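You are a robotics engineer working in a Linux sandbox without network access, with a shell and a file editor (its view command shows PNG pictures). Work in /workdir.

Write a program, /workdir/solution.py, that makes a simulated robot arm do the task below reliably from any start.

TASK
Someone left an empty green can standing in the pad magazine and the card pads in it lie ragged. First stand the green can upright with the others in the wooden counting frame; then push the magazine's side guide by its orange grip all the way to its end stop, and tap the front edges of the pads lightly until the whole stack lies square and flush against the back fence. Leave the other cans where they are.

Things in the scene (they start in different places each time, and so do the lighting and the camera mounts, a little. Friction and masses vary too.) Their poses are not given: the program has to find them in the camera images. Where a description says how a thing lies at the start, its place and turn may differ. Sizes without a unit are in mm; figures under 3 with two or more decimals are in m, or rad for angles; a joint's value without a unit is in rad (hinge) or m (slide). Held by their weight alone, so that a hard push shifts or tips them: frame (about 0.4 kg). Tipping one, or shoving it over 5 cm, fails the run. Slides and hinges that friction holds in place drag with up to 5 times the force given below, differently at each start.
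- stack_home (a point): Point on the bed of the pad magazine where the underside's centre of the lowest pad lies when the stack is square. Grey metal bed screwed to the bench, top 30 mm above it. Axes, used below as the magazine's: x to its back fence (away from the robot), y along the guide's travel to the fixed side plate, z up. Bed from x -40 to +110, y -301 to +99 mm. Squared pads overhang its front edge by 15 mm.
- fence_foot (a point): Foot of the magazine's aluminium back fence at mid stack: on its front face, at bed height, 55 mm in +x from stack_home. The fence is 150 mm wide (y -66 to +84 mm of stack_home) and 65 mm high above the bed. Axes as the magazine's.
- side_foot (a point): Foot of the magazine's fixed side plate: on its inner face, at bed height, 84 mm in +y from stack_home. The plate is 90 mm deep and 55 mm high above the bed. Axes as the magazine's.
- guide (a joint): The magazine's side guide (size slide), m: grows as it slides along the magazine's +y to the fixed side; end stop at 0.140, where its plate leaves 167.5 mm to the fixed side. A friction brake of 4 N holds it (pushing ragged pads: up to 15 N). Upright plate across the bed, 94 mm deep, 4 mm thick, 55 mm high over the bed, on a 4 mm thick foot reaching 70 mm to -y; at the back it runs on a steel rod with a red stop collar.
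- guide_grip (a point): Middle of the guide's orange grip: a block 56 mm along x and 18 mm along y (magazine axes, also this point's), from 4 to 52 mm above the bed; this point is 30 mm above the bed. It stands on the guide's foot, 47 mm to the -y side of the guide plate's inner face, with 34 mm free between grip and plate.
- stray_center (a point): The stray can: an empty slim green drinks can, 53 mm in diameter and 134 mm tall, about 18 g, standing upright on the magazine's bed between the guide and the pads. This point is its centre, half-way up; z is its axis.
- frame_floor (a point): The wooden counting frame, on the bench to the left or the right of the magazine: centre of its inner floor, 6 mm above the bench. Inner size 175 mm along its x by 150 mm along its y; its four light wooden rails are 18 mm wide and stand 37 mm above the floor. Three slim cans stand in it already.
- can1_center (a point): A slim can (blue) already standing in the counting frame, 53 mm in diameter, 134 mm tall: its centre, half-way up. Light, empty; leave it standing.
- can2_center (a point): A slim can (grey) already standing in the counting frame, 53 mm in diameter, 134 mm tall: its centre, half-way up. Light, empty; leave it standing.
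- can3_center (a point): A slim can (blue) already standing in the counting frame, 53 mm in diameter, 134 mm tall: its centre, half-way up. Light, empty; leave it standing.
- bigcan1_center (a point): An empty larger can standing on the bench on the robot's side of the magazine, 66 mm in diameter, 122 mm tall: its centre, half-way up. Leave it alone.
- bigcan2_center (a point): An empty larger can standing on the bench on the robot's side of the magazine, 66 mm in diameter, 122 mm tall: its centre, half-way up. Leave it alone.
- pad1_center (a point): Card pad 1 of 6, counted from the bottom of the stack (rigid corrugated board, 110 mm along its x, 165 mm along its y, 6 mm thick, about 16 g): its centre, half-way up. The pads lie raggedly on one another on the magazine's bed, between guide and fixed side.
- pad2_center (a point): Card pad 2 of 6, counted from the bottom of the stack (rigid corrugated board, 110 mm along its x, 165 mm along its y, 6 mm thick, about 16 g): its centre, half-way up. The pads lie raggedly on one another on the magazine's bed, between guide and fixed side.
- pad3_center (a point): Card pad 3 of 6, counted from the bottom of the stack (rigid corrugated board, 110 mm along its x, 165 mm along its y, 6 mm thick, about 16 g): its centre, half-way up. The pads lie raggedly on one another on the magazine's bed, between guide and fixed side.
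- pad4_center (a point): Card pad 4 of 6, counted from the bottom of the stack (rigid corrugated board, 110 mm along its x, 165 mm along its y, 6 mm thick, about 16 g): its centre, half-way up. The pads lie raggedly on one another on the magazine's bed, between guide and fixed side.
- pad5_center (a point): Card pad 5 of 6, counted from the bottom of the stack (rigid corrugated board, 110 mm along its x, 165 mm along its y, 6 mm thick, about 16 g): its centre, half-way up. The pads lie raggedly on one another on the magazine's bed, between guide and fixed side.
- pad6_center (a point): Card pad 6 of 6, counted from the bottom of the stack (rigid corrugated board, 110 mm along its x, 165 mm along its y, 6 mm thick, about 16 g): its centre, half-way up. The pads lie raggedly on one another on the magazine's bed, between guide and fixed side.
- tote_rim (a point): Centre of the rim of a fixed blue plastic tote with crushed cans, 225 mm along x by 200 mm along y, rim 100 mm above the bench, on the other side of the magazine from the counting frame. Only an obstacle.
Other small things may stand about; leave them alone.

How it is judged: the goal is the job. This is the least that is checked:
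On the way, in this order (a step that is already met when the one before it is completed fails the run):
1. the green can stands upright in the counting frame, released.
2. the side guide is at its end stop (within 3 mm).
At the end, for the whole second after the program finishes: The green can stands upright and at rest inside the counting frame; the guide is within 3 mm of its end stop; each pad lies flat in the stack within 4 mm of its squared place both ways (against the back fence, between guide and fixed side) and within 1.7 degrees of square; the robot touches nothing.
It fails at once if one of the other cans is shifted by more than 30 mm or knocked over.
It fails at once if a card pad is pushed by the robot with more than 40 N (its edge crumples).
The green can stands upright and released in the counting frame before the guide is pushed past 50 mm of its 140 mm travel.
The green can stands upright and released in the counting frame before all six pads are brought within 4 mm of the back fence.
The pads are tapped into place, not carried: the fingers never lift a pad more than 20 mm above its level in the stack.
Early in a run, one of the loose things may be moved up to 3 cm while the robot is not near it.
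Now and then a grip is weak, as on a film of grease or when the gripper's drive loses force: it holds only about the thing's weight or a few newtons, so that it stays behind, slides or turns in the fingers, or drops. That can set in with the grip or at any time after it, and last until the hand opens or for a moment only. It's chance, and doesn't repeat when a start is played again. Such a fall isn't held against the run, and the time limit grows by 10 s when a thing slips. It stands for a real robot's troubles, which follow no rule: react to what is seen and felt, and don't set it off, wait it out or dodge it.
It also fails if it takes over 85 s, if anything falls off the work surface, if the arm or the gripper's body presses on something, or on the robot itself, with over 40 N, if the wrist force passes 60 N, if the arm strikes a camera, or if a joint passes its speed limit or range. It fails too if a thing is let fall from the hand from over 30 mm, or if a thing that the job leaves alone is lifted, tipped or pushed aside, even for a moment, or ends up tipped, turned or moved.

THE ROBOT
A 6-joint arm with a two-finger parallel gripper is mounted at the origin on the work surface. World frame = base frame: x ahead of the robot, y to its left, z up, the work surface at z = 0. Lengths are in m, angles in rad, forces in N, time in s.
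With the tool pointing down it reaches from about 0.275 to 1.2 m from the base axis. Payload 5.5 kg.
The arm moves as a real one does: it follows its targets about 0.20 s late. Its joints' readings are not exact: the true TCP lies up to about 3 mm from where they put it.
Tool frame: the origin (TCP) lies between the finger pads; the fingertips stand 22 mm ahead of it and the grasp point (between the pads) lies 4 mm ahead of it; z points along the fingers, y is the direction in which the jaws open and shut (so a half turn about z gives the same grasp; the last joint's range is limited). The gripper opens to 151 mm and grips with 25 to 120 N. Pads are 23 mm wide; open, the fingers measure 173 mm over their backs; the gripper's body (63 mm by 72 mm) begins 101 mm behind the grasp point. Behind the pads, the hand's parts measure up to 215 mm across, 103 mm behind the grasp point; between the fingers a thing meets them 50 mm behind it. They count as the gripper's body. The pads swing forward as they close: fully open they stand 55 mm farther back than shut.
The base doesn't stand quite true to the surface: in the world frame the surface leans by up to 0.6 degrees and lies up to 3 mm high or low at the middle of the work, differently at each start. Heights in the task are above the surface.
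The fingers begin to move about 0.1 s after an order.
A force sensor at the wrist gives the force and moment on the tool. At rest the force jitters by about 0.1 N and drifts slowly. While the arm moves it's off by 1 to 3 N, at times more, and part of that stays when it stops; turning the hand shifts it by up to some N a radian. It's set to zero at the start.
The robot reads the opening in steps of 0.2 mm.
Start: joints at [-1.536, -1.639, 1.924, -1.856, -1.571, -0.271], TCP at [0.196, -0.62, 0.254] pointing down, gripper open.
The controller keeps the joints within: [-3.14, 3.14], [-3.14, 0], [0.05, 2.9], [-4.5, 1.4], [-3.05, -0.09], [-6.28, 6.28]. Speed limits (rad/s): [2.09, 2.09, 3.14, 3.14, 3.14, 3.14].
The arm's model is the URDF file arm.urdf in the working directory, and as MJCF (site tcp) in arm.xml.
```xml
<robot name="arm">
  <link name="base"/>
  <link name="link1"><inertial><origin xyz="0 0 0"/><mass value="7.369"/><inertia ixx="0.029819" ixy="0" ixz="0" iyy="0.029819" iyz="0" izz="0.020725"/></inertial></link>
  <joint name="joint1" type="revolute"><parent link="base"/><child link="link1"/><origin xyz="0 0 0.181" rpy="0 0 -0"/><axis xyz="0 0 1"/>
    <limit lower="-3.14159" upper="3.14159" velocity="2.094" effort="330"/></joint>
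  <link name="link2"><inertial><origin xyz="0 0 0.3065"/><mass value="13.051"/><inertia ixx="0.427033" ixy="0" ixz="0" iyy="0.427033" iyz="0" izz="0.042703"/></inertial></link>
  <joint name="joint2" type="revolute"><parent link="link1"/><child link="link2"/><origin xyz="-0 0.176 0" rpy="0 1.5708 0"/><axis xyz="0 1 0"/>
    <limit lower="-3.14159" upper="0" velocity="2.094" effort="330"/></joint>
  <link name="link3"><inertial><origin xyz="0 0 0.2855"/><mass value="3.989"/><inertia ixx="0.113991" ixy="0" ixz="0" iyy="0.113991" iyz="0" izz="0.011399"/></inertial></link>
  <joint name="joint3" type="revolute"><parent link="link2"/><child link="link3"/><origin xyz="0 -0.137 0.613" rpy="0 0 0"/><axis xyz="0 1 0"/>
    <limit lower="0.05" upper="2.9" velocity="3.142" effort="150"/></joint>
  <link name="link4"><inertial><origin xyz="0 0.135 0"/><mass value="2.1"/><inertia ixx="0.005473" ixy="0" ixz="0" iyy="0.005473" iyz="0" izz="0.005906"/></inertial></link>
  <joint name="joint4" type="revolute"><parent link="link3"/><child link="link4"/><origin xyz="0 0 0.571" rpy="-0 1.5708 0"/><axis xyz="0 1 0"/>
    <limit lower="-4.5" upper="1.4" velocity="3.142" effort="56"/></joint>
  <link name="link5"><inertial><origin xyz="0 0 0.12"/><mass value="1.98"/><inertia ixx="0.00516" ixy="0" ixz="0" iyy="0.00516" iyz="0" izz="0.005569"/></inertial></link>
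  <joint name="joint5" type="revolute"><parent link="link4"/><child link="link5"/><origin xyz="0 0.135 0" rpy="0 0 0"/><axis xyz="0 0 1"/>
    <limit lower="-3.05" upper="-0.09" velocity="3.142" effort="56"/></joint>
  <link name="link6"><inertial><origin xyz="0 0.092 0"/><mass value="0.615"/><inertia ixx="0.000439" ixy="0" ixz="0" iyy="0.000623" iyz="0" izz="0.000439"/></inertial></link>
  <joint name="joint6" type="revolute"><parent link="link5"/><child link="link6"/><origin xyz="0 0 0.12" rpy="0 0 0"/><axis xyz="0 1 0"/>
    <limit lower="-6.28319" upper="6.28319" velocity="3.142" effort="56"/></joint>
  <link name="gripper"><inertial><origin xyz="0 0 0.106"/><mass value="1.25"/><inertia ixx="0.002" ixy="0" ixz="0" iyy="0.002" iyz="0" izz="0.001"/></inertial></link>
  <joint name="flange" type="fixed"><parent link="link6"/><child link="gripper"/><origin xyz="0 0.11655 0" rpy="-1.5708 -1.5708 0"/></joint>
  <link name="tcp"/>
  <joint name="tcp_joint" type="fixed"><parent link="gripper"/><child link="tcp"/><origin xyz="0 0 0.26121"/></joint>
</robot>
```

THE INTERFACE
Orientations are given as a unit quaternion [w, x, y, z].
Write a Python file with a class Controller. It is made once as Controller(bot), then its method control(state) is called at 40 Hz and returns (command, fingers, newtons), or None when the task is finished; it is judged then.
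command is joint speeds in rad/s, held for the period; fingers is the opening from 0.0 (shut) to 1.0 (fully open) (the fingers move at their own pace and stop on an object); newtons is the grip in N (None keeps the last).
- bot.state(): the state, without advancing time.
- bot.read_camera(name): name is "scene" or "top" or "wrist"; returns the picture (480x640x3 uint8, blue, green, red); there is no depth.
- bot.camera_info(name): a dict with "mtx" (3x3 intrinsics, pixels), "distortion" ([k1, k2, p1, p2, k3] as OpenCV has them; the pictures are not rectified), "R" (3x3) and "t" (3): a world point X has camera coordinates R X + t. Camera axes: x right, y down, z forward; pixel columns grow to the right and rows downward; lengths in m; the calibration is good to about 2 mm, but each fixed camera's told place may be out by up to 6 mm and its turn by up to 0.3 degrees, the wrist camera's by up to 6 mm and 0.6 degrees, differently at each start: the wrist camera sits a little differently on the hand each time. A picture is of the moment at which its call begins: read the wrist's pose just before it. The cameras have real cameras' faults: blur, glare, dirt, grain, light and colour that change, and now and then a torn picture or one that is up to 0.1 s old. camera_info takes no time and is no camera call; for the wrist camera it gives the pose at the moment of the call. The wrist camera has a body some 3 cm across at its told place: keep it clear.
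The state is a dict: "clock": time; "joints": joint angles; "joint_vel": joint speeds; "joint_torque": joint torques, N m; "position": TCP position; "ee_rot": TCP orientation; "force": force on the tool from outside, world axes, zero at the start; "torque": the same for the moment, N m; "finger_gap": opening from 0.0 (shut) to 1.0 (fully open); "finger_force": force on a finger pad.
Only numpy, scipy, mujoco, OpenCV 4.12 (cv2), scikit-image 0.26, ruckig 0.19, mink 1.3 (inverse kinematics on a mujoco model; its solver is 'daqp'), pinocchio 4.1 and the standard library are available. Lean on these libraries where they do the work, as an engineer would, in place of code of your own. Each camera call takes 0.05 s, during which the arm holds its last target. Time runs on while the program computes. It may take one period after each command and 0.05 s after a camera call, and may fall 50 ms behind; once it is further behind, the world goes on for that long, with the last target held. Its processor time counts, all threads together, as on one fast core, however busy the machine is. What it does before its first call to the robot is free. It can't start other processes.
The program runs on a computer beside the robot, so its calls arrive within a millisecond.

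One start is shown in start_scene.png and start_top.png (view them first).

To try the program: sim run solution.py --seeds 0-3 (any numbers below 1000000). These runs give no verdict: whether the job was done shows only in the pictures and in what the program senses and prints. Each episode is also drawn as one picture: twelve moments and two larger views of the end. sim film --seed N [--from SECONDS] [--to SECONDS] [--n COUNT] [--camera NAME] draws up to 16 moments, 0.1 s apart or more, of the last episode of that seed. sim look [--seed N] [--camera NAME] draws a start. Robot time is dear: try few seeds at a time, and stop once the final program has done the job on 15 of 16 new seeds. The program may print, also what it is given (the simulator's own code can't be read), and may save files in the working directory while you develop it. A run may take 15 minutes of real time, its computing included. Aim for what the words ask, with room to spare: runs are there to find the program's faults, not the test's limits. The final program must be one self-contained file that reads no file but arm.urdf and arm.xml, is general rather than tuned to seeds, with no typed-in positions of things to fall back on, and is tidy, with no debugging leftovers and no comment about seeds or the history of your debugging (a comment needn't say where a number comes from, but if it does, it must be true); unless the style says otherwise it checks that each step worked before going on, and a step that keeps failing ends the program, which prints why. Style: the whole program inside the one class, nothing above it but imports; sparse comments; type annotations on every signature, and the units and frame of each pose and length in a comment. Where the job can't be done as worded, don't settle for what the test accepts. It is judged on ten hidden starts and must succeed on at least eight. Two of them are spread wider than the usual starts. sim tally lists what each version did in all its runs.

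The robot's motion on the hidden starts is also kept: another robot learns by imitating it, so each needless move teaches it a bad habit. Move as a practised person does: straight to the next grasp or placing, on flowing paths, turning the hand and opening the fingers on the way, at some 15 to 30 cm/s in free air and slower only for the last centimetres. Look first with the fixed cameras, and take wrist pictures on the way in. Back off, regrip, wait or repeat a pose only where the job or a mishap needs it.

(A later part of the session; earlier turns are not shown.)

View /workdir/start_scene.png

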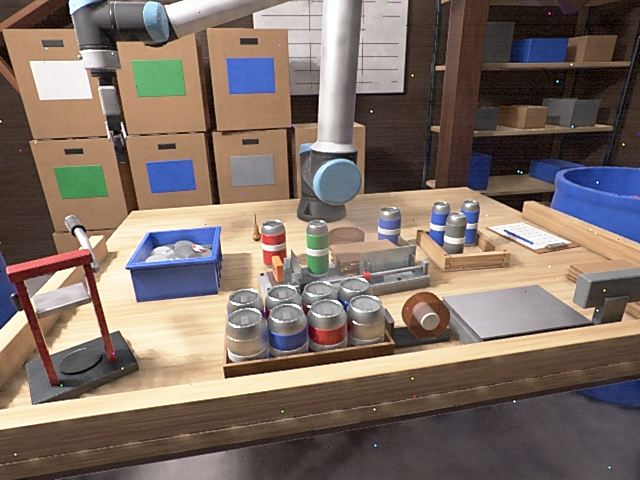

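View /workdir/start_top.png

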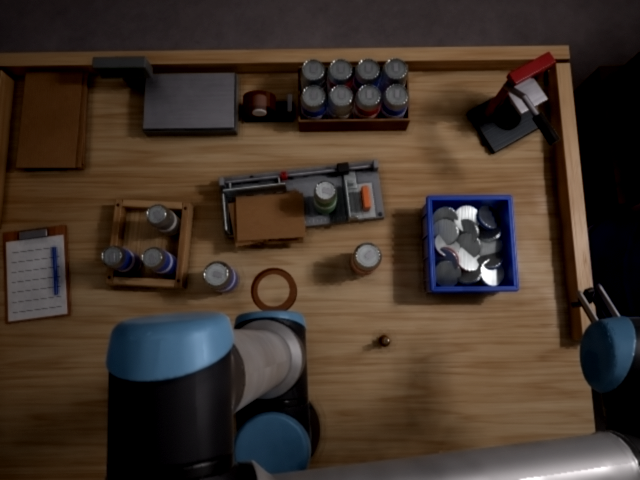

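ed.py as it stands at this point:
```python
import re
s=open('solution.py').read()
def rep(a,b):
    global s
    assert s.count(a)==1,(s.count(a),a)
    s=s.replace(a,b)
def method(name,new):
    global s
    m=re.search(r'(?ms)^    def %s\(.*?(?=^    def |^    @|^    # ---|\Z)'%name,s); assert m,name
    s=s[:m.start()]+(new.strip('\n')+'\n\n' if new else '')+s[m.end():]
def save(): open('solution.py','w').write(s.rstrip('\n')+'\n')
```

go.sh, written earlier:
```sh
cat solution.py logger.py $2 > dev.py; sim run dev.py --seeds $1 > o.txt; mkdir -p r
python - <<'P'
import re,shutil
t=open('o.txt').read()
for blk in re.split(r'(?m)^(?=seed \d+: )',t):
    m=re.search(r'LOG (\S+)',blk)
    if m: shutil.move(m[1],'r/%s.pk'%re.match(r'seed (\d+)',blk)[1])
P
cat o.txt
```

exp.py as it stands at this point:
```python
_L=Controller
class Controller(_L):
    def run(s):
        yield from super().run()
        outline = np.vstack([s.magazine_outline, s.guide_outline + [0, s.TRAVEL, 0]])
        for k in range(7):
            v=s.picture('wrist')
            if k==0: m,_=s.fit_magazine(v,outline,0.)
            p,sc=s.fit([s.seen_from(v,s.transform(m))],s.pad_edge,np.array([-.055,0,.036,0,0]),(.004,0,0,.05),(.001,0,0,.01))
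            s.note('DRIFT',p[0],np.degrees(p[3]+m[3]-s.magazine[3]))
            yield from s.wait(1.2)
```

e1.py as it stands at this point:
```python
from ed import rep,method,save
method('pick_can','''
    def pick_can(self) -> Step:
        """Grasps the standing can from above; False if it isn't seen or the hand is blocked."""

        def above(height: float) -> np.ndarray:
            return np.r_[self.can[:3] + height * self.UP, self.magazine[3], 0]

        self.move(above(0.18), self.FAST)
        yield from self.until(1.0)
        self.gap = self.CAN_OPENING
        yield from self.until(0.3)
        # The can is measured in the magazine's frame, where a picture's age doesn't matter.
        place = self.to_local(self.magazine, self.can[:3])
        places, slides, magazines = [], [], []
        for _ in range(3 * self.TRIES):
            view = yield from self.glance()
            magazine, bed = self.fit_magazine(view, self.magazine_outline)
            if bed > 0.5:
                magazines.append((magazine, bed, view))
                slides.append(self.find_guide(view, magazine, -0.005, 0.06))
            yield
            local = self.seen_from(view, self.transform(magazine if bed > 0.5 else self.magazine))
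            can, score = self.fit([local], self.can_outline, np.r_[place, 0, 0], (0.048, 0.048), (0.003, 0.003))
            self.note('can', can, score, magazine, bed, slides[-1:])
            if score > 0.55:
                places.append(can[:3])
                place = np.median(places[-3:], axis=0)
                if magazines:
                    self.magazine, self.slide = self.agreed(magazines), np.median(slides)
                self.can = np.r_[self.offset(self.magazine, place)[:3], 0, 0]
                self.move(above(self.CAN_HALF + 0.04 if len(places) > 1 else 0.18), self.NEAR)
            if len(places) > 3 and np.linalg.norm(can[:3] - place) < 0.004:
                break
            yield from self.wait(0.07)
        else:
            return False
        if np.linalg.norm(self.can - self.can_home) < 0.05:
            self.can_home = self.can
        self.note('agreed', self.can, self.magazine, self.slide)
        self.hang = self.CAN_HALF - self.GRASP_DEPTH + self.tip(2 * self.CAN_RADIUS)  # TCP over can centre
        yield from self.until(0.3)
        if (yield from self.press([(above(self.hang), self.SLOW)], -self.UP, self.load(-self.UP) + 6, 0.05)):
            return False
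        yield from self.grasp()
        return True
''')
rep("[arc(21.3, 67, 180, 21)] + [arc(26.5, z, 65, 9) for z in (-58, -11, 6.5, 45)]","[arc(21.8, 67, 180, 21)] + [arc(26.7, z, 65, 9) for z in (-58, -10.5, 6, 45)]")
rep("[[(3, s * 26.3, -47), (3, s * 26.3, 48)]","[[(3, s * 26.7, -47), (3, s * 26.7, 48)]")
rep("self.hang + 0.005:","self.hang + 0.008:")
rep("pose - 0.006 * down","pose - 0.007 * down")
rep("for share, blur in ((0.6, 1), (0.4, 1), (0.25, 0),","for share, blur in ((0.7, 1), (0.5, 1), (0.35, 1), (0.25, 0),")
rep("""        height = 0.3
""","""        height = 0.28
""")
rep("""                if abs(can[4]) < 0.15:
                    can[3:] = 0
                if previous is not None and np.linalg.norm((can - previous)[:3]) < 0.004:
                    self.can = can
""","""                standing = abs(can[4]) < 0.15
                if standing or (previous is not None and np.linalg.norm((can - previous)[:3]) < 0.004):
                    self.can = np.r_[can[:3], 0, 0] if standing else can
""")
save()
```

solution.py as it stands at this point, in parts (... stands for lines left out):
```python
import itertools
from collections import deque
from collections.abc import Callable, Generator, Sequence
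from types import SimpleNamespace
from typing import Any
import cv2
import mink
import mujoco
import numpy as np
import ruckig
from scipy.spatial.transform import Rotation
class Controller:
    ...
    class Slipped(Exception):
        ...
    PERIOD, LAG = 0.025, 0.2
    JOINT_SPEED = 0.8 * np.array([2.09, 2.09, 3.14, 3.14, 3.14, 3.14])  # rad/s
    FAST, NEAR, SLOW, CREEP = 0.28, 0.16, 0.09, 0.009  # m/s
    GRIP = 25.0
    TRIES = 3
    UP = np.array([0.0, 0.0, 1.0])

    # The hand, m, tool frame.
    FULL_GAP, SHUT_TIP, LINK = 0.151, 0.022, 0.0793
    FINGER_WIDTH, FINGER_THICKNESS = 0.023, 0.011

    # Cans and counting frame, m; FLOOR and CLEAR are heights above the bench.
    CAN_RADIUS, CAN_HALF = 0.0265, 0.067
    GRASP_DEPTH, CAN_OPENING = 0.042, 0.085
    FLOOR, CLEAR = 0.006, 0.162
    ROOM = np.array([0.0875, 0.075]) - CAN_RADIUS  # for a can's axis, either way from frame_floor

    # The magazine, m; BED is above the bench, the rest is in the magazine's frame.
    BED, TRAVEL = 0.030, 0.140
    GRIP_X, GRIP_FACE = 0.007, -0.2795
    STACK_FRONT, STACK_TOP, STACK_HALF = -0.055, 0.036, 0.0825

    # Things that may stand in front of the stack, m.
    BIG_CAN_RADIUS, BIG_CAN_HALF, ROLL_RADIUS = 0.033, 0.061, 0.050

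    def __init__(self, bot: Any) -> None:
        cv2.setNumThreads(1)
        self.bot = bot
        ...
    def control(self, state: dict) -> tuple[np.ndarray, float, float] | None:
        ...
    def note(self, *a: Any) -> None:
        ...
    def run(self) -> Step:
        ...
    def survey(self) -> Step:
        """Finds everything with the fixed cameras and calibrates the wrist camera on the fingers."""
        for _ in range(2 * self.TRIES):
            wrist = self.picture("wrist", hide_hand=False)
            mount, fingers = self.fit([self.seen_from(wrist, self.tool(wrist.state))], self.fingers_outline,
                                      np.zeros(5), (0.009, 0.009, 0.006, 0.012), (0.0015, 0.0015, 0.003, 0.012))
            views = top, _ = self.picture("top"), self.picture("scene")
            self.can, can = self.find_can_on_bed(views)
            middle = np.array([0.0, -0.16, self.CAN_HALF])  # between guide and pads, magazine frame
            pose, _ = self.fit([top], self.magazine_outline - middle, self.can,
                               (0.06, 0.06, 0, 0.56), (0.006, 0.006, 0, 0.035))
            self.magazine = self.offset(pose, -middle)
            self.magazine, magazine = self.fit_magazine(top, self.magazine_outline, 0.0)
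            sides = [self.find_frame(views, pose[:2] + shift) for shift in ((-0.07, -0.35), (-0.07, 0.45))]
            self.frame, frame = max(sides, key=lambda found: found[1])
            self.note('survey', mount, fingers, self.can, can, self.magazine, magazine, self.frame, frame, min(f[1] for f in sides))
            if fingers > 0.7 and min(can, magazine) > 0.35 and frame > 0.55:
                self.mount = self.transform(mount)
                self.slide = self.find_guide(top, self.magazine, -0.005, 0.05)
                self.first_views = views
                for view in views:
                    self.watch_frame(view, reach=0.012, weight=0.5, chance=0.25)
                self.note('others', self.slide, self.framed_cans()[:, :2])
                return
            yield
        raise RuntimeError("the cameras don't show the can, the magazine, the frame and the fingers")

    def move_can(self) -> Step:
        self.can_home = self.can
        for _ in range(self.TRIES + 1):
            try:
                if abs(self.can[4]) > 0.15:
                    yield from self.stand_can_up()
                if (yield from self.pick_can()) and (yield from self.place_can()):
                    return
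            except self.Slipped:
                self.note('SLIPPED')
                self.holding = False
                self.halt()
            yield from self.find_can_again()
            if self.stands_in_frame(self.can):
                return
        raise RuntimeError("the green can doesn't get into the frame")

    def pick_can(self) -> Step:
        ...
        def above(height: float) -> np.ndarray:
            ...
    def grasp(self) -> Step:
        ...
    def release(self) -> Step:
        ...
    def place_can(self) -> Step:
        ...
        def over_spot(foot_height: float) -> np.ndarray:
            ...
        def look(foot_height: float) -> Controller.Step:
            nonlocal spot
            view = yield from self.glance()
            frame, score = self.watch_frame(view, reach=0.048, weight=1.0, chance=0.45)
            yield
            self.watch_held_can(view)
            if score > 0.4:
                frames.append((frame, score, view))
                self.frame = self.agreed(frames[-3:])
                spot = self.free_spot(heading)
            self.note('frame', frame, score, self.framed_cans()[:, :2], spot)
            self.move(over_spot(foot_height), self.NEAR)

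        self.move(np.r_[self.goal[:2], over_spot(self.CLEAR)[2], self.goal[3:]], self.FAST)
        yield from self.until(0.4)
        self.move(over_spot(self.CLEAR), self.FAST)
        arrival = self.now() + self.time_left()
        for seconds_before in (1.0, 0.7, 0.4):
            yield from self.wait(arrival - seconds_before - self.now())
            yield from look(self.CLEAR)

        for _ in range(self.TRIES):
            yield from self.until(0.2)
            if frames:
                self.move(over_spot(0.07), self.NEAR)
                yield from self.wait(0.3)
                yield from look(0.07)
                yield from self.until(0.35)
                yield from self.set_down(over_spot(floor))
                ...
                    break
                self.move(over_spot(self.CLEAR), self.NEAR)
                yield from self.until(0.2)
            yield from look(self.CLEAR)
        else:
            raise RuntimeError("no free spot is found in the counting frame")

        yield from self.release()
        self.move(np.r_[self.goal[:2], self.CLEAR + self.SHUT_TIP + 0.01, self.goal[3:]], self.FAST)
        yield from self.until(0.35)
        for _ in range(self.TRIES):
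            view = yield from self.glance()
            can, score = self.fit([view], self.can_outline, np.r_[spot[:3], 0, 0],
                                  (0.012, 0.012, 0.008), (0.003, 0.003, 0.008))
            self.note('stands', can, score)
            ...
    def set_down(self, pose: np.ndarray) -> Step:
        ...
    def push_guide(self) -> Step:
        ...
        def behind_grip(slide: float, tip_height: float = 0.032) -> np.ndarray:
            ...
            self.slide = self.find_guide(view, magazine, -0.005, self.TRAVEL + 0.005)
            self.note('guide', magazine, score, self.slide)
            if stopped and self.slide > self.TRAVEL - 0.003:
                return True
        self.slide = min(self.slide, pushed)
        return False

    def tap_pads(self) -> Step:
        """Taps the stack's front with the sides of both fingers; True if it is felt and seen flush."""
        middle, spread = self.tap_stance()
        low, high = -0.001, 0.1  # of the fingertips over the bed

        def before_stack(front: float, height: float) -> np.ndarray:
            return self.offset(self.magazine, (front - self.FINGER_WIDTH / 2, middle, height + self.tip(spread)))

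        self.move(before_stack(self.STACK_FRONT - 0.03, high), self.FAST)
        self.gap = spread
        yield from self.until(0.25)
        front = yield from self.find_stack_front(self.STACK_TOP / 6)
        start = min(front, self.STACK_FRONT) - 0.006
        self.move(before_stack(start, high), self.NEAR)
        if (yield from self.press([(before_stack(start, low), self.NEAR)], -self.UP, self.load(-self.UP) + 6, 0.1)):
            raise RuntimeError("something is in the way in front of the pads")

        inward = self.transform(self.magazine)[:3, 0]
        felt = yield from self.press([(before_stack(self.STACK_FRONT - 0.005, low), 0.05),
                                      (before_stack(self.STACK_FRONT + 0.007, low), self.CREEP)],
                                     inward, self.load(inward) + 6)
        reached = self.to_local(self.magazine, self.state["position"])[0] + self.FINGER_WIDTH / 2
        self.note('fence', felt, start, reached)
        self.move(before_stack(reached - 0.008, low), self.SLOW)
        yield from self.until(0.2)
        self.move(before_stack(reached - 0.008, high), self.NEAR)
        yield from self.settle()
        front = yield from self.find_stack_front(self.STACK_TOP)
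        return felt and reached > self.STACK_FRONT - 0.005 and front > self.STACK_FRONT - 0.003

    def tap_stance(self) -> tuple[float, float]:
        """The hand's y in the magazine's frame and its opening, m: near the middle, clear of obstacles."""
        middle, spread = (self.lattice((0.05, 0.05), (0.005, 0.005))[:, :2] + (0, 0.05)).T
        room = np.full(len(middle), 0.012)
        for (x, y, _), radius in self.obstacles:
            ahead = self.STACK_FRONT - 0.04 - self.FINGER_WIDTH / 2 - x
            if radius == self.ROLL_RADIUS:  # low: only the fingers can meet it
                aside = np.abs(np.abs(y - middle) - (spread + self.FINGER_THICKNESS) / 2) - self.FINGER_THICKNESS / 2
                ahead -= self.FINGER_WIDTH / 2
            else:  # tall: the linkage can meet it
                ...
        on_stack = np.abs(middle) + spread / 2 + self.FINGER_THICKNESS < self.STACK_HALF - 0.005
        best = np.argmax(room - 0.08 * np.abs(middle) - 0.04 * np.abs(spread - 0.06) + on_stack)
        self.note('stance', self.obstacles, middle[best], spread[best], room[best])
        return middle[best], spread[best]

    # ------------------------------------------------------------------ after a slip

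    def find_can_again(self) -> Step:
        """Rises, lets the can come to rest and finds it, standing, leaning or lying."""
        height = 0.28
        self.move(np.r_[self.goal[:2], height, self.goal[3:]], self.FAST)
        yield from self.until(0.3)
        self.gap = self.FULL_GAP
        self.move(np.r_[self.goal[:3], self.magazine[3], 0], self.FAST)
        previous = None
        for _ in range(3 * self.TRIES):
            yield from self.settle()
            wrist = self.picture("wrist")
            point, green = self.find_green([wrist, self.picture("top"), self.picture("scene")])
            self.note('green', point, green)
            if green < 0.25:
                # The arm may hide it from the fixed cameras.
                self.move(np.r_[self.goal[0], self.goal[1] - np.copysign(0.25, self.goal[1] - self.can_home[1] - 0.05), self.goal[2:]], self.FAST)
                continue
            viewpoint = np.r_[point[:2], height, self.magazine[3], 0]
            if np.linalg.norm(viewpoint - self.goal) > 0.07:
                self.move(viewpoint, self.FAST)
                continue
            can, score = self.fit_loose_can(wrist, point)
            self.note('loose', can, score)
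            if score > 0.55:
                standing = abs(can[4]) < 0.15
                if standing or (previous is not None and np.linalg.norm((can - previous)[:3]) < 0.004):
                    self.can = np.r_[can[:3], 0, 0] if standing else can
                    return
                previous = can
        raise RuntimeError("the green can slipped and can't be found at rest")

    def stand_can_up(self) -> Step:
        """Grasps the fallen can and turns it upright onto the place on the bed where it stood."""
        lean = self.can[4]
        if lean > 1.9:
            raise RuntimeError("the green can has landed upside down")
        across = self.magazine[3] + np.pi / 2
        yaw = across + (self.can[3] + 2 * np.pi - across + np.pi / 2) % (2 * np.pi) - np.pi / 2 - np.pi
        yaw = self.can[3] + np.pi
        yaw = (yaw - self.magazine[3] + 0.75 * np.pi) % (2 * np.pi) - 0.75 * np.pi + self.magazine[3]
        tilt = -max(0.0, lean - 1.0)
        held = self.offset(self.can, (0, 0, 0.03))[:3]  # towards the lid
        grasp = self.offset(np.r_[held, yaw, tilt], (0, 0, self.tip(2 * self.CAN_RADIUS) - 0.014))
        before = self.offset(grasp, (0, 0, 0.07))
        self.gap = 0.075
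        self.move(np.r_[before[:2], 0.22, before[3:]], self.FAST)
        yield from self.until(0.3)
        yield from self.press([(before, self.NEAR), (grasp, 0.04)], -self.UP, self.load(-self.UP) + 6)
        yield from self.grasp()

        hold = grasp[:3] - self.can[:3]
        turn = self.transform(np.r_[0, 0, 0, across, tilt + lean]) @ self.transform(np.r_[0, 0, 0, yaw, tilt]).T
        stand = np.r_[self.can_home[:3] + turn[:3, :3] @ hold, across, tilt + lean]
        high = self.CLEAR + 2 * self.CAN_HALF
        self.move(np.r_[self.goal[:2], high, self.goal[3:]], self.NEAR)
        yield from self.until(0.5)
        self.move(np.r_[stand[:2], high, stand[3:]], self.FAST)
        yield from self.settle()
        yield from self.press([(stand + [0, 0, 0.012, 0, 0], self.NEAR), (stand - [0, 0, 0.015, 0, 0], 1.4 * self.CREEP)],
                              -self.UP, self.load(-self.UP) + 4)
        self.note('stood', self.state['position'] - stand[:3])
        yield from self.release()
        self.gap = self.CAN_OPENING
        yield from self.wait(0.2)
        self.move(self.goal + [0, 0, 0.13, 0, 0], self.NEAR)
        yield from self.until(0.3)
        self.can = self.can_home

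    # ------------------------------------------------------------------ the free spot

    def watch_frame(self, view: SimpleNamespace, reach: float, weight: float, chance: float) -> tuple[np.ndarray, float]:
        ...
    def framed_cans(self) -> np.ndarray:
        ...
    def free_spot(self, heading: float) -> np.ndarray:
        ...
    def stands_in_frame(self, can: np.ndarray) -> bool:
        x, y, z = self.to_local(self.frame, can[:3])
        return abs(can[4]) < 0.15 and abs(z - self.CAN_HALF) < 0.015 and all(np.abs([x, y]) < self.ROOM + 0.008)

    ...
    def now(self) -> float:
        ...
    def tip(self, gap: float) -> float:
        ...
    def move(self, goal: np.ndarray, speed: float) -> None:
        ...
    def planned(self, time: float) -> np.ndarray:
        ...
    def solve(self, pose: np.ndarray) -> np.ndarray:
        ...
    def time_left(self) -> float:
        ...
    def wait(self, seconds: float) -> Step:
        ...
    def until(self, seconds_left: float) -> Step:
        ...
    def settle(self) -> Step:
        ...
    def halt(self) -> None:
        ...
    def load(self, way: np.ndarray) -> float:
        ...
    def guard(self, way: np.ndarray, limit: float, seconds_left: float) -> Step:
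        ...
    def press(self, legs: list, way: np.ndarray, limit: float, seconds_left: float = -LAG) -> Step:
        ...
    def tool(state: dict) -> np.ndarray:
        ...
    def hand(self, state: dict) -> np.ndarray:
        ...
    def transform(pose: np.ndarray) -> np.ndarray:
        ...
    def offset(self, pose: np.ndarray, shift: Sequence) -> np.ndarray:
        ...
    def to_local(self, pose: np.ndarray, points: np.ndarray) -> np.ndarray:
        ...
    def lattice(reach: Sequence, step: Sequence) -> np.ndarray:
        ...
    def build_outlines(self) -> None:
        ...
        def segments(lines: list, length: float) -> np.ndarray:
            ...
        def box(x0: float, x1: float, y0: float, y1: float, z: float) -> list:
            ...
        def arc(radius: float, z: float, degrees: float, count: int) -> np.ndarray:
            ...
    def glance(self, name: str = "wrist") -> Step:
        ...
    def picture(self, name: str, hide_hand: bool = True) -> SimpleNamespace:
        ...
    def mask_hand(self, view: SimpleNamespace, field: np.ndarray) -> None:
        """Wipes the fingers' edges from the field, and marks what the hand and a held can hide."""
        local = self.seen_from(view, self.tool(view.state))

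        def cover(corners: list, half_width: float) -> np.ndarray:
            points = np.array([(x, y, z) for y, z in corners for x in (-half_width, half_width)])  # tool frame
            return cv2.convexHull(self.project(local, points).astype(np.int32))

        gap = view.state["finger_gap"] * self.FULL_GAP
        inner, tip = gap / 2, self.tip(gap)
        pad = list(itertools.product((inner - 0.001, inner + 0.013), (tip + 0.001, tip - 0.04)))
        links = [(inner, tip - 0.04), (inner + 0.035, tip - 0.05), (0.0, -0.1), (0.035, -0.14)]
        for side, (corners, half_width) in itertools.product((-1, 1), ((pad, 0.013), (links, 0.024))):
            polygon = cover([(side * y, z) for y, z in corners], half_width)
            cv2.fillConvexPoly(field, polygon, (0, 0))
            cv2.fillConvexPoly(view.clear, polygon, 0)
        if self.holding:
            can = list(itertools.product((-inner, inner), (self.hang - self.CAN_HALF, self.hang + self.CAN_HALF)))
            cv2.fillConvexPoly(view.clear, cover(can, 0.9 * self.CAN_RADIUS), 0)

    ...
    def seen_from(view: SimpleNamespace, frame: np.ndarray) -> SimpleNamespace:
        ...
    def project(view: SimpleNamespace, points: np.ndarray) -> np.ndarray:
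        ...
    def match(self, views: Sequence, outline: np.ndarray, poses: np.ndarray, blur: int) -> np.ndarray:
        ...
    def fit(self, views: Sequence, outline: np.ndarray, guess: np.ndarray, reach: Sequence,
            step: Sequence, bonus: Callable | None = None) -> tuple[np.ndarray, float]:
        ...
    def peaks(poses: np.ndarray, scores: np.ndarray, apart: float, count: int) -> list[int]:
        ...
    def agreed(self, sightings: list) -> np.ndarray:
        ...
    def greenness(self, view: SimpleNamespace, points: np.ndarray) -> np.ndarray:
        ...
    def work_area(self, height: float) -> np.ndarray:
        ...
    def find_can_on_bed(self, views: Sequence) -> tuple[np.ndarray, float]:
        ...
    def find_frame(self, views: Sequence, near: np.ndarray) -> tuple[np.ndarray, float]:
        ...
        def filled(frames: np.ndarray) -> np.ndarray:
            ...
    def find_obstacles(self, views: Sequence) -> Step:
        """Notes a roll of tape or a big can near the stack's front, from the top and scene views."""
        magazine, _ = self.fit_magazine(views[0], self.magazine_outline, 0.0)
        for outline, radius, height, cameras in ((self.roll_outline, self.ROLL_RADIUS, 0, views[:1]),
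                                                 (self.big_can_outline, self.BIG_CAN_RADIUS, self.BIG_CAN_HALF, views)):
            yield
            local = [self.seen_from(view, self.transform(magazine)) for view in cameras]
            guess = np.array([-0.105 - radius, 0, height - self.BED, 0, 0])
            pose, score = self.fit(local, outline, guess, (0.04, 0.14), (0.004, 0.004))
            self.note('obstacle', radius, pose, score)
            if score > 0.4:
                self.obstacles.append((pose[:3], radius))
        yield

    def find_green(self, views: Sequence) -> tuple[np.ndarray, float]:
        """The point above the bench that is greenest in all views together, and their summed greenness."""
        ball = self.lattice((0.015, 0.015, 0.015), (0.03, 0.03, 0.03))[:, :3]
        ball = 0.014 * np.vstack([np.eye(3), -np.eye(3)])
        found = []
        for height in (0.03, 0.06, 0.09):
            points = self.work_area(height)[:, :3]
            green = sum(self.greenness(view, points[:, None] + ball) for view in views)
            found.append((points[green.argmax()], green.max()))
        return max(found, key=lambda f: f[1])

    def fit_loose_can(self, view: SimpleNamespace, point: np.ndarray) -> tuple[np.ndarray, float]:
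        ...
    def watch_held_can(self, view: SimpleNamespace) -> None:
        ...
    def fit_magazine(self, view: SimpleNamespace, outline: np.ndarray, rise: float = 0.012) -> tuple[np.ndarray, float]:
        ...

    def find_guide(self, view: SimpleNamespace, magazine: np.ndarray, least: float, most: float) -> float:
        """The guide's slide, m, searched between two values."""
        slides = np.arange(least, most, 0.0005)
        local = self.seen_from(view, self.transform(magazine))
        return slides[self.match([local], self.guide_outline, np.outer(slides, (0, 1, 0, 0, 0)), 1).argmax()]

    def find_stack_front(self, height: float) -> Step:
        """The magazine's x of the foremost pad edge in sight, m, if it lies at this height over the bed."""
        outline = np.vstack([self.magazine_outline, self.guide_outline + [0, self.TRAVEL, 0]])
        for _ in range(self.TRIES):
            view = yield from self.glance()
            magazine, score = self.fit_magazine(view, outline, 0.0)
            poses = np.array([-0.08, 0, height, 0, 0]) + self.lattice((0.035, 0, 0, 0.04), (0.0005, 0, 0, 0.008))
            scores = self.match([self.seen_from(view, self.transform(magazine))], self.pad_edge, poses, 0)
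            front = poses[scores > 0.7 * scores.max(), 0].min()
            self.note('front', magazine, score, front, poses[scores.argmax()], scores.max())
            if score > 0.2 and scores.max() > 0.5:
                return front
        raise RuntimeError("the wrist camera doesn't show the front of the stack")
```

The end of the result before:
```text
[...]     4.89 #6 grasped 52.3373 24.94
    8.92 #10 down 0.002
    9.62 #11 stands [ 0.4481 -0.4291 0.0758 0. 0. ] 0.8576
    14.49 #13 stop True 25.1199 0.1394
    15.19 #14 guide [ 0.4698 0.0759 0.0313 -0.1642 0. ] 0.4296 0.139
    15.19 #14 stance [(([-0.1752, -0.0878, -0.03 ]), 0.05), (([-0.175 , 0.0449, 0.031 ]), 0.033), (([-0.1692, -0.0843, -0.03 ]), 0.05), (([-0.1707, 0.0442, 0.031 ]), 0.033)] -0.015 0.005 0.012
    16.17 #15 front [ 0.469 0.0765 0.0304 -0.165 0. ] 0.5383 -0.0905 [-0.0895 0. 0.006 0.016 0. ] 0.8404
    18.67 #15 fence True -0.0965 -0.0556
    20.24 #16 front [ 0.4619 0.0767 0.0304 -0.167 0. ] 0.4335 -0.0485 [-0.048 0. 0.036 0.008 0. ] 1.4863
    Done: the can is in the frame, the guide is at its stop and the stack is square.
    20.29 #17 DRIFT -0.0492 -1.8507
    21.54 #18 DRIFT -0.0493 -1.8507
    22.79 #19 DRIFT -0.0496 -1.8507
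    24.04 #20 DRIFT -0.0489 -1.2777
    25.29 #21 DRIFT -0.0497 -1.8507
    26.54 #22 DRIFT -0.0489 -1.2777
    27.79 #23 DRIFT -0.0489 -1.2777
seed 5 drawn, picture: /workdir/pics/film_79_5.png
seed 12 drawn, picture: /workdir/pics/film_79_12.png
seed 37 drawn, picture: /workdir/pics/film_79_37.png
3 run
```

```bash
cd /workdir; cat > e1.py <<'E'
from ed import rep,method,save
method('tap_pads','''
    def tap_pads(self) -> Step:
        """Taps the stack's front with the sides of both fingers; True if it is felt and seen flush."""
        middle, spread, farthest = self.tap_stance()
        low, over = 0.001, 0.055  # of the fingertips above the bed

        def before_stack(front: float, height: float) -> np.ndarray:
            return self.offset(self.magazine, (front - self.FINGER_WIDTH / 2, middle, height + self.tip(spread)))

        self.gap = spread
        if self.goal[2] > before_stack(0, over + 0.02)[2]:
            self.move(before_stack(self.RAGGED_FRONT + 0.005, 0.1), self.FAST)
            yield from self.until(0.25)
            self.move(before_stack(self.RAGGED_FRONT + 0.005, over), self.NEAR)
            yield from self.until(0.2)
        # Taking the edge for the lowest pad's allows for pads that hide under the others.
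        start = max((yield from self.find_stack_front(self.STACK_TOP / 6)) - 0.006, farthest)
        self.move(before_stack(start, over), self.NEAR)
        yield from self.until(0.35)
        if (yield from self.press([(before_stack(start, low), self.NEAR)], -self.UP, self.load(-self.UP) + 6, 0.1)):
            raise RuntimeError("something is in the way in front of the pads")

        inward = self.transform(self.magazine)[:3, 0]
        felt = yield from self.press([(before_stack(self.STACK_FRONT - 0.005, low), 0.05),
                                      (before_stack(self.STACK_FRONT + 0.007, low), self.CREEP)],
                                     inward, self.load(inward) + 6)
        reached = self.to_local(self.magazine, self.state["position"])[0] + self.FINGER_WIDTH / 2
        self.note('fence', felt, start, farthest, reached)
        self.move(before_stack(min(start, reached - 0.01), low), self.NEAR)
        yield from self.wait(0.12)
        self.move(before_stack(min(start, reached - 0.01), over), self.FAST)
        yield from self.until(-0.15)
        front = yield from self.find_stack_front(self.STACK_TOP)
        return felt and reached > self.STACK_FRONT - 0.005 and front > reached - 0.004
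''')
method('tap_stance','''
    def tap_stance(self) -> tuple[float, float, float]:
        """Where to tap, near the middle and clear of obstacles; m, magazine frame.

        Returns the hand's y, its opening, and the least x that the fingers' front may come down at.
        """
        middle, spread = (self.lattice((0.05, 0.05), (0.005, 0.005))[:, :2] + (0, 0.05)).T
        room = np.full(len(middle), 0.03)
        for (x, y, _), radius in self.obstacles:
            ahead = self.RAGGED_FRONT - self.FINGER_WIDTH / 2 - x
            if radius == self.ROLL_RADIUS:  # low: only the fingers can meet it
                aside = np.abs(np.abs(y - middle) - (spread + self.FINGER_THICKNESS) / 2) - self.FINGER_THICKNESS / 2
                ahead -= self.FINGER_WIDTH / 2
            else:  # tall: the linkage can meet it
                aside = np.abs(y - middle) - spread / 2 - self.LINKAGE_OUT
                ahead -= self.LINKAGE_HALF_WIDTH
            room = np.minimum(room, np.hypot(max(ahead, 0), np.maximum(aside, 0)) - radius)
        on_stack = np.abs(middle) + spread / 2 + self.FINGER_THICKNESS < self.STACK_HALF - 0.005
        best = np.argmax(np.minimum(room, 0.012) - 0.08 * np.abs(middle) - 0.04 * np.abs(spread - 0.06) + on_stack)
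        self.note('stance', middle[best], spread[best], room[best])
        return middle[best], spread[best], self.RAGGED_FRONT - max(room[best] - 0.004, 0)
''')
rep("STACK_FRONT, STACK_TOP, STACK_HALF = -0.055, 0.036, 0.0825","STACK_FRONT, STACK_TOP, STACK_HALF = -0.055, 0.036, 0.0825\n    RAGGED_FRONT = -0.095  # room to allow for the ragged pads")
rep("FINGER_WIDTH, FINGER_THICKNESS = 0.023, 0.011","FINGER_WIDTH, FINGER_THICKNESS = 0.023, 0.011\n    LINKAGE_HALF_WIDTH, LINKAGE_OUT = 0.024, 0.035  # along x; along y beyond a pad's face")
rep("(inner + 0.035, tip - 0.05)","(inner + self.LINKAGE_OUT, tip - 0.05)")
rep("(0.035, -0.14)]","(self.LINKAGE_OUT, -0.14)]")
rep("(links, 0.024)","(links, self.LINKAGE_HALF_WIDTH)")
method('find_stack_front','''
    def find_stack_front(self, height: float) -> Step:
        """The magazine's x of the foremost pad edge in sight, m, if it lies at this height over the bed."""
        poses = np.array([-0.08, 0, height, 0, 0]) + self.lattice((0.035, 0, 0, 0.048), (0.0005, 0, 0, 0.008))
        for _ in range(self.TRIES):
            view = yield from self.glance()
            scores = self.match([self.seen_from(view, self.transform(self.magazine))], self.pad_edge, poses, 0)
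            self.note('front', poses[scores > 0.6 * scores.max(), 0].min(), poses[scores.argmax()], scores.max())
            if scores.max() > 0.7:
                break
        return poses[scores > 0.6 * scores.max(), 0].min()
''')
method('fit_magazine','''
    def fit_magazine(self, view: SimpleNamespace, rise: float = 0.012) -> tuple[np.ndarray, float]:
        """The magazine near where it is believed to be, and up to `rise` m higher or lower."""
        return self.fit([view], self.magazine_outline, self.magazine, (0.024, 0.024, rise, 0.02),
                        (0.004, 0.004, rise / 2, 0.02))
''')
import ed
ed.s=ed.s.replace("self.fit_magazine(view, self.magazine_outline)","self.fit_magazine(view)").replace(", self.magazine_outline, 0.0)",", rise=0.0)")
rep("abs(z - self.CAN_HALF) < 0.015","abs(z - self.CAN_HALF) < 0.02")
method('find_can_again','''
    def find_can_again(self) -> Step:
        """Rises, lets the can come to rest and finds it, standing, leaning or lying."""

        def viewpoint(point: np.ndarray) -> np.ndarray:
            return np.r_[point[:2], self.LOOKOUT, self.magazine[3], 0]

        self.move(np.r_[self.goal[:2], self.LOOKOUT, self.goal[3:]], self.FAST)
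        yield from self.until(0.3)
        self.gap = 0.12
        self.move(viewpoint(self.goal), self.FAST)
        elsewhere = itertools.cycle((self.frame, self.can_home))
        previous = np.zeros(5)
        for _ in range(3 * self.TRIES):
            yield from self.settle()
            wrist = self.picture("wrist")
            point, green = self.find_green([wrist, self.picture("top"), self.picture("scene")])
            self.note('green', point, green)
            if green < 0.3:
                self.move(viewpoint(next(elsewhere)), self.FAST)
            elif np.linalg.norm(viewpoint(point) - self.goal) > 0.06:
                self.move(viewpoint(point), self.FAST)
            else:
                can, score = self.fit_loose_can(wrist, point)
                self.note('loose', can, score)
                standing = abs(can[4]) < self.UPRIGHT
                if score > 0.55 and (standing or np.linalg.norm((can - previous)[:3]) < 0.004):
                    self.can = np.r_[can[:3], 0, 0] if standing else can
                    return
                previous = can
        raise RuntimeError("the green can slipped and can't be found at rest")
''')
method('stand_can_up','''
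    def stand_can_up(self) -> Step:
        """Grasps the fallen can near its lid and turns it upright onto its first place on the bed."""
        lean = self.can[4]
        # The hand shares the turn between grasping and setting down, and ends up leaning over the pads.
        tilt = -max(0.0, lean - 1.0)
        last_yaw = self.magazine[3] + np.pi / 2
        yaw = (self.can[3] - last_yaw + np.pi / 4) % (2 * np.pi) + last_yaw - 1.25 * np.pi
        held = self.offset(self.can, (0, 0, 0.03))[:3]
        grasp = self.offset(np.r_[held, yaw, tilt], (0, 0, self.tip(2 * self.CAN_RADIUS) - 0.014))
        if lean > 1.9 or np.linalg.norm(self.offset(grasp, (0, 0, self.WRIST))[:2]) < 0.24:
            raise RuntimeError("the green can has fallen where the hand can't stand it up")

        self.gap = 0.075
        before = self.offset(grasp, (0, 0, 0.05))
        self.move(np.r_[before[:2], self.LOOKOUT - 0.06, before[3:]], self.FAST)
        yield from self.until(0.2)
        yield from self.press([(before, self.NEAR), (grasp, 0.04)], -self.UP, self.load(-self.UP) + 6, 0.0)
        self.hang = 0.0
        yield from self.grasp()

        stand = np.r_[self.can_home[:3], last_yaw, tilt + lean]
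        stand = self.offset(stand, -self.to_local(self.goal, self.can[:3]))
        self.move(np.r_[self.goal[:2], self.LOOKOUT, self.goal[3:]], self.NEAR)
        yield from self.until(0.6)
        self.move(np.r_[stand[:2], self.LOOKOUT, stand[3:]], self.FAST)
        yield from self.until(0.1)
        yield from self.set_down(stand, 0.014)
        self.note('stood', self.state['position'] - stand[:3])
        yield from self.release(self.CAN_OPENING)
        self.move(np.r_[self.goal[:2], self.LOOKOUT, self.goal[3:]], self.NEAR)
        yield from self.until(0.4)
        self.can = self.can_home
''')
method('release','''
    def release(self, opening: float) -> Step:
        self.holding = False
        self.gap = opening
        yield from self.wait(0.15)
''')
rep("yield from self.release()\n","yield from self.release(2 * self.CAN_RADIUS + 0.013)\n")
method('set_down','''
    def set_down(self, pose: np.ndarray, doubt: float) -> Step:
        """Lowers the held can until it lands, expected at a hand pose give or take `doubt` m."""
        up = np.r_[self.UP, 0, 0]
        if not (yield from self.press([(pose + doubt * up, self.NEAR)], -self.UP, self.load(-self.UP) + 5, 0.12)):
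            self.move(pose - 1.5 * doubt * up, 1.3 * self.CREEP)
            # Once the pace is steady a lighter touch counts, as a weak grip passes on little force.
            if not (yield from self.guard(-self.UP, self.load(-self.UP) + 5, self.time_left() - 0.4)):
                yield from self.guard(-self.UP, self.load(-self.UP) + 1.5, -self.LAG)
''')
rep("self.set_down(over_spot(floor))","self.set_down(over_spot(floor), 0.007)")
rep("if abs(self.can[4]) > 0.15:","if self.can[4] > self.UPRIGHT:")
rep("abs(can[4]) < 0.15 and","abs(can[4]) < self.UPRIGHT and")
rep("    FLOOR, CLEAR = 0.006, 0.162\n","    FLOOR, CLEAR, LOOKOUT = 0.006, 0.162, 0.28\n    UPRIGHT = 0.15  # rad; a can that tilts less stands\n")
rep("FLOOR and CLEAR are heights above the bench.","the frame's FLOOR, a carried can's foot (CLEAR) and\n    # the TCP while searching (LOOKOUT) are heights above the bench.")
rep("FULL_GAP, SHUT_TIP, LINK = 0.151, 0.022, 0.0793","FULL_GAP, SHUT_TIP, LINK, WRIST = 0.151, 0.022, 0.0793, 0.378")
rep("        ball = self.lattice((0.015, 0.015, 0.015), (0.03, 0.03, 0.03))[:, :3]\n","")
save()
E
python e1.py
cat > exp.py <<'E'
_L=Controller
class Controller(_L):
    t0=None; dropped=False
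    def control(s,st):
        if s.holding and s.t0 is None: s.t0=st['clock']
        r=super().control(st)
        if r is not None and s.t0 is not None and not s.dropped and st['clock']>s.t0+1.55:
            if st['clock']>s.t0+1.85: s.dropped=True
            return r[0],0.45,r[2]
        return r
E
bash go.sh 100,101 exp.py | grep -v "held\|room\|obstacle\|frame \[\| can \["
```

```text
seed 100: ran (27.74 s, 0.69 s of it while the program computed)
  peaks (forces smoothed over 0.04 s; joint_speed as a share of its limit): {'wrist_N': 24.45, 'joint_speed': 0.27}
  printed:
    LOG d/r_1799226254.5509.pk
    0.46 #2 survey [-0.0019 0. -0.0002 0.0088 0. ] 1.3176 [ 0.5682 -0.0581 0.097 0. 0. ] 0.4053 [ 0.6054 0.0994 0.03 -0.221 0. ] 0.67 [0.507 0.384 0.006 0.1183 0. ] 1.1229 0.7135
    0.46 #2 others 0.02 [[-0.048 -0.042] [ 0.022 -0.042] [-0.05 0.04 ]]
    3.78 #6 agreed [ 0.5809 -0.0477 0.0938 0. 0. ] [ 0.6081 0.108 0.0268 -0.2226 0. ] 0.0175
    5.18 #6 grasped 52.3373 24.904
    5.86 #6 SLIPPED
    6.99 #9 green [ 0.592 -0.054 0.06 ] 1.8063
    7.32 #9 loose [ 0.5807 -0.0481 0.0982 0. 0. ] 1.1262
    8.04 #13 agreed [ 0.5809 -0.0484 0.0982 0. 0. ] [ 0.608 0.1079 0.0268 -0.2218 0. ] 0.018
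    9.44 #13 grasped 52.3373 24.9296
    13.74 #17 down 0.0045
    14.44 #18 stands [0.5474 0.4332 0.0708 0. 0. ] 0.9986
    20.84 #20 stop True 20.2331 0.1417
    21.54 #21 guide [ 0.608 0.1084 0.028 -0.2226 0. ] 0.4858 0.1395
    21.54 #21 stance 0.0 0.06 0.03
    23.04 #22 front -0.0845 [-0.084 0. 0.006 -0.04 0. ] 1.5833
    25.34 #22 fence True -0.0905 -0.121 -0.0537
    26.44 #23 front -0.055 [-0.0545 0. 0.036 -0.008 0. ] 1.6142
    Done: the can is in the frame, the guide is at its stop and the stack is square.
seed 101: stopped at 16.73 s: the force at the wrist passed 60 N (16.73 s, 1.09 s of it while the program computed)
  peaks (forces smoothed over 0.04 s; joint_speed as a share of its limit): {'wrist_N': 63.33, 'joint_speed': 0.4}
  printed:
    LOG d/r_1799226254.7834.pk
    0.39 #2 survey [-0.0014 0.0006 -0.0015 -0.0125 0. ] 1.2939 [ 0.5109 -0.0964 0.097 0. 0. ] 0.7733 [0.494 0.0551 0.03 0.0544 0. ] 0.812 [ 0.416 -0.4303 0.006 -0.0427 0. ] 1.3938 0.5256
    0.39 #2 others 0.0055 [[-0.05 0.046] [ 0.024 -0.042] [-0.05 -0.046]]
    3.52 #6 agreed [ 0.5122 -0.0969 0.0937 0. 0. ] [0.4931 0.057 0.0267 0.045 0. ] 0.001
    4.92 #6 grasped 52.3373 24.5358
    7.17 #9 SLIPPED
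    9.19 #12 green [ 0.484 -0.276 0.03 ] 2.6711
    10.59 #15 green [ 0.478 -0.276 0.03 ] 1.6946
    10.90 #15 loose [ 0.521 -0.2567 0.0457 0.3444 1.0446] 1.2256
    11.43 #18 green [ 0.478 -0.276 0.03 ] 1.6979
    11.87 #18 loose [ 0.5216 -0.257 0.0485 0.3506 1.0321] 1.1987
    16.69 #18 grasped 75.1005 26.3633
seed 100 drawn, picture: /workdir/pics/film_81_100.png
seed 101 drawn, picture: /workdir/pics/film_81_101.png
2 run
```

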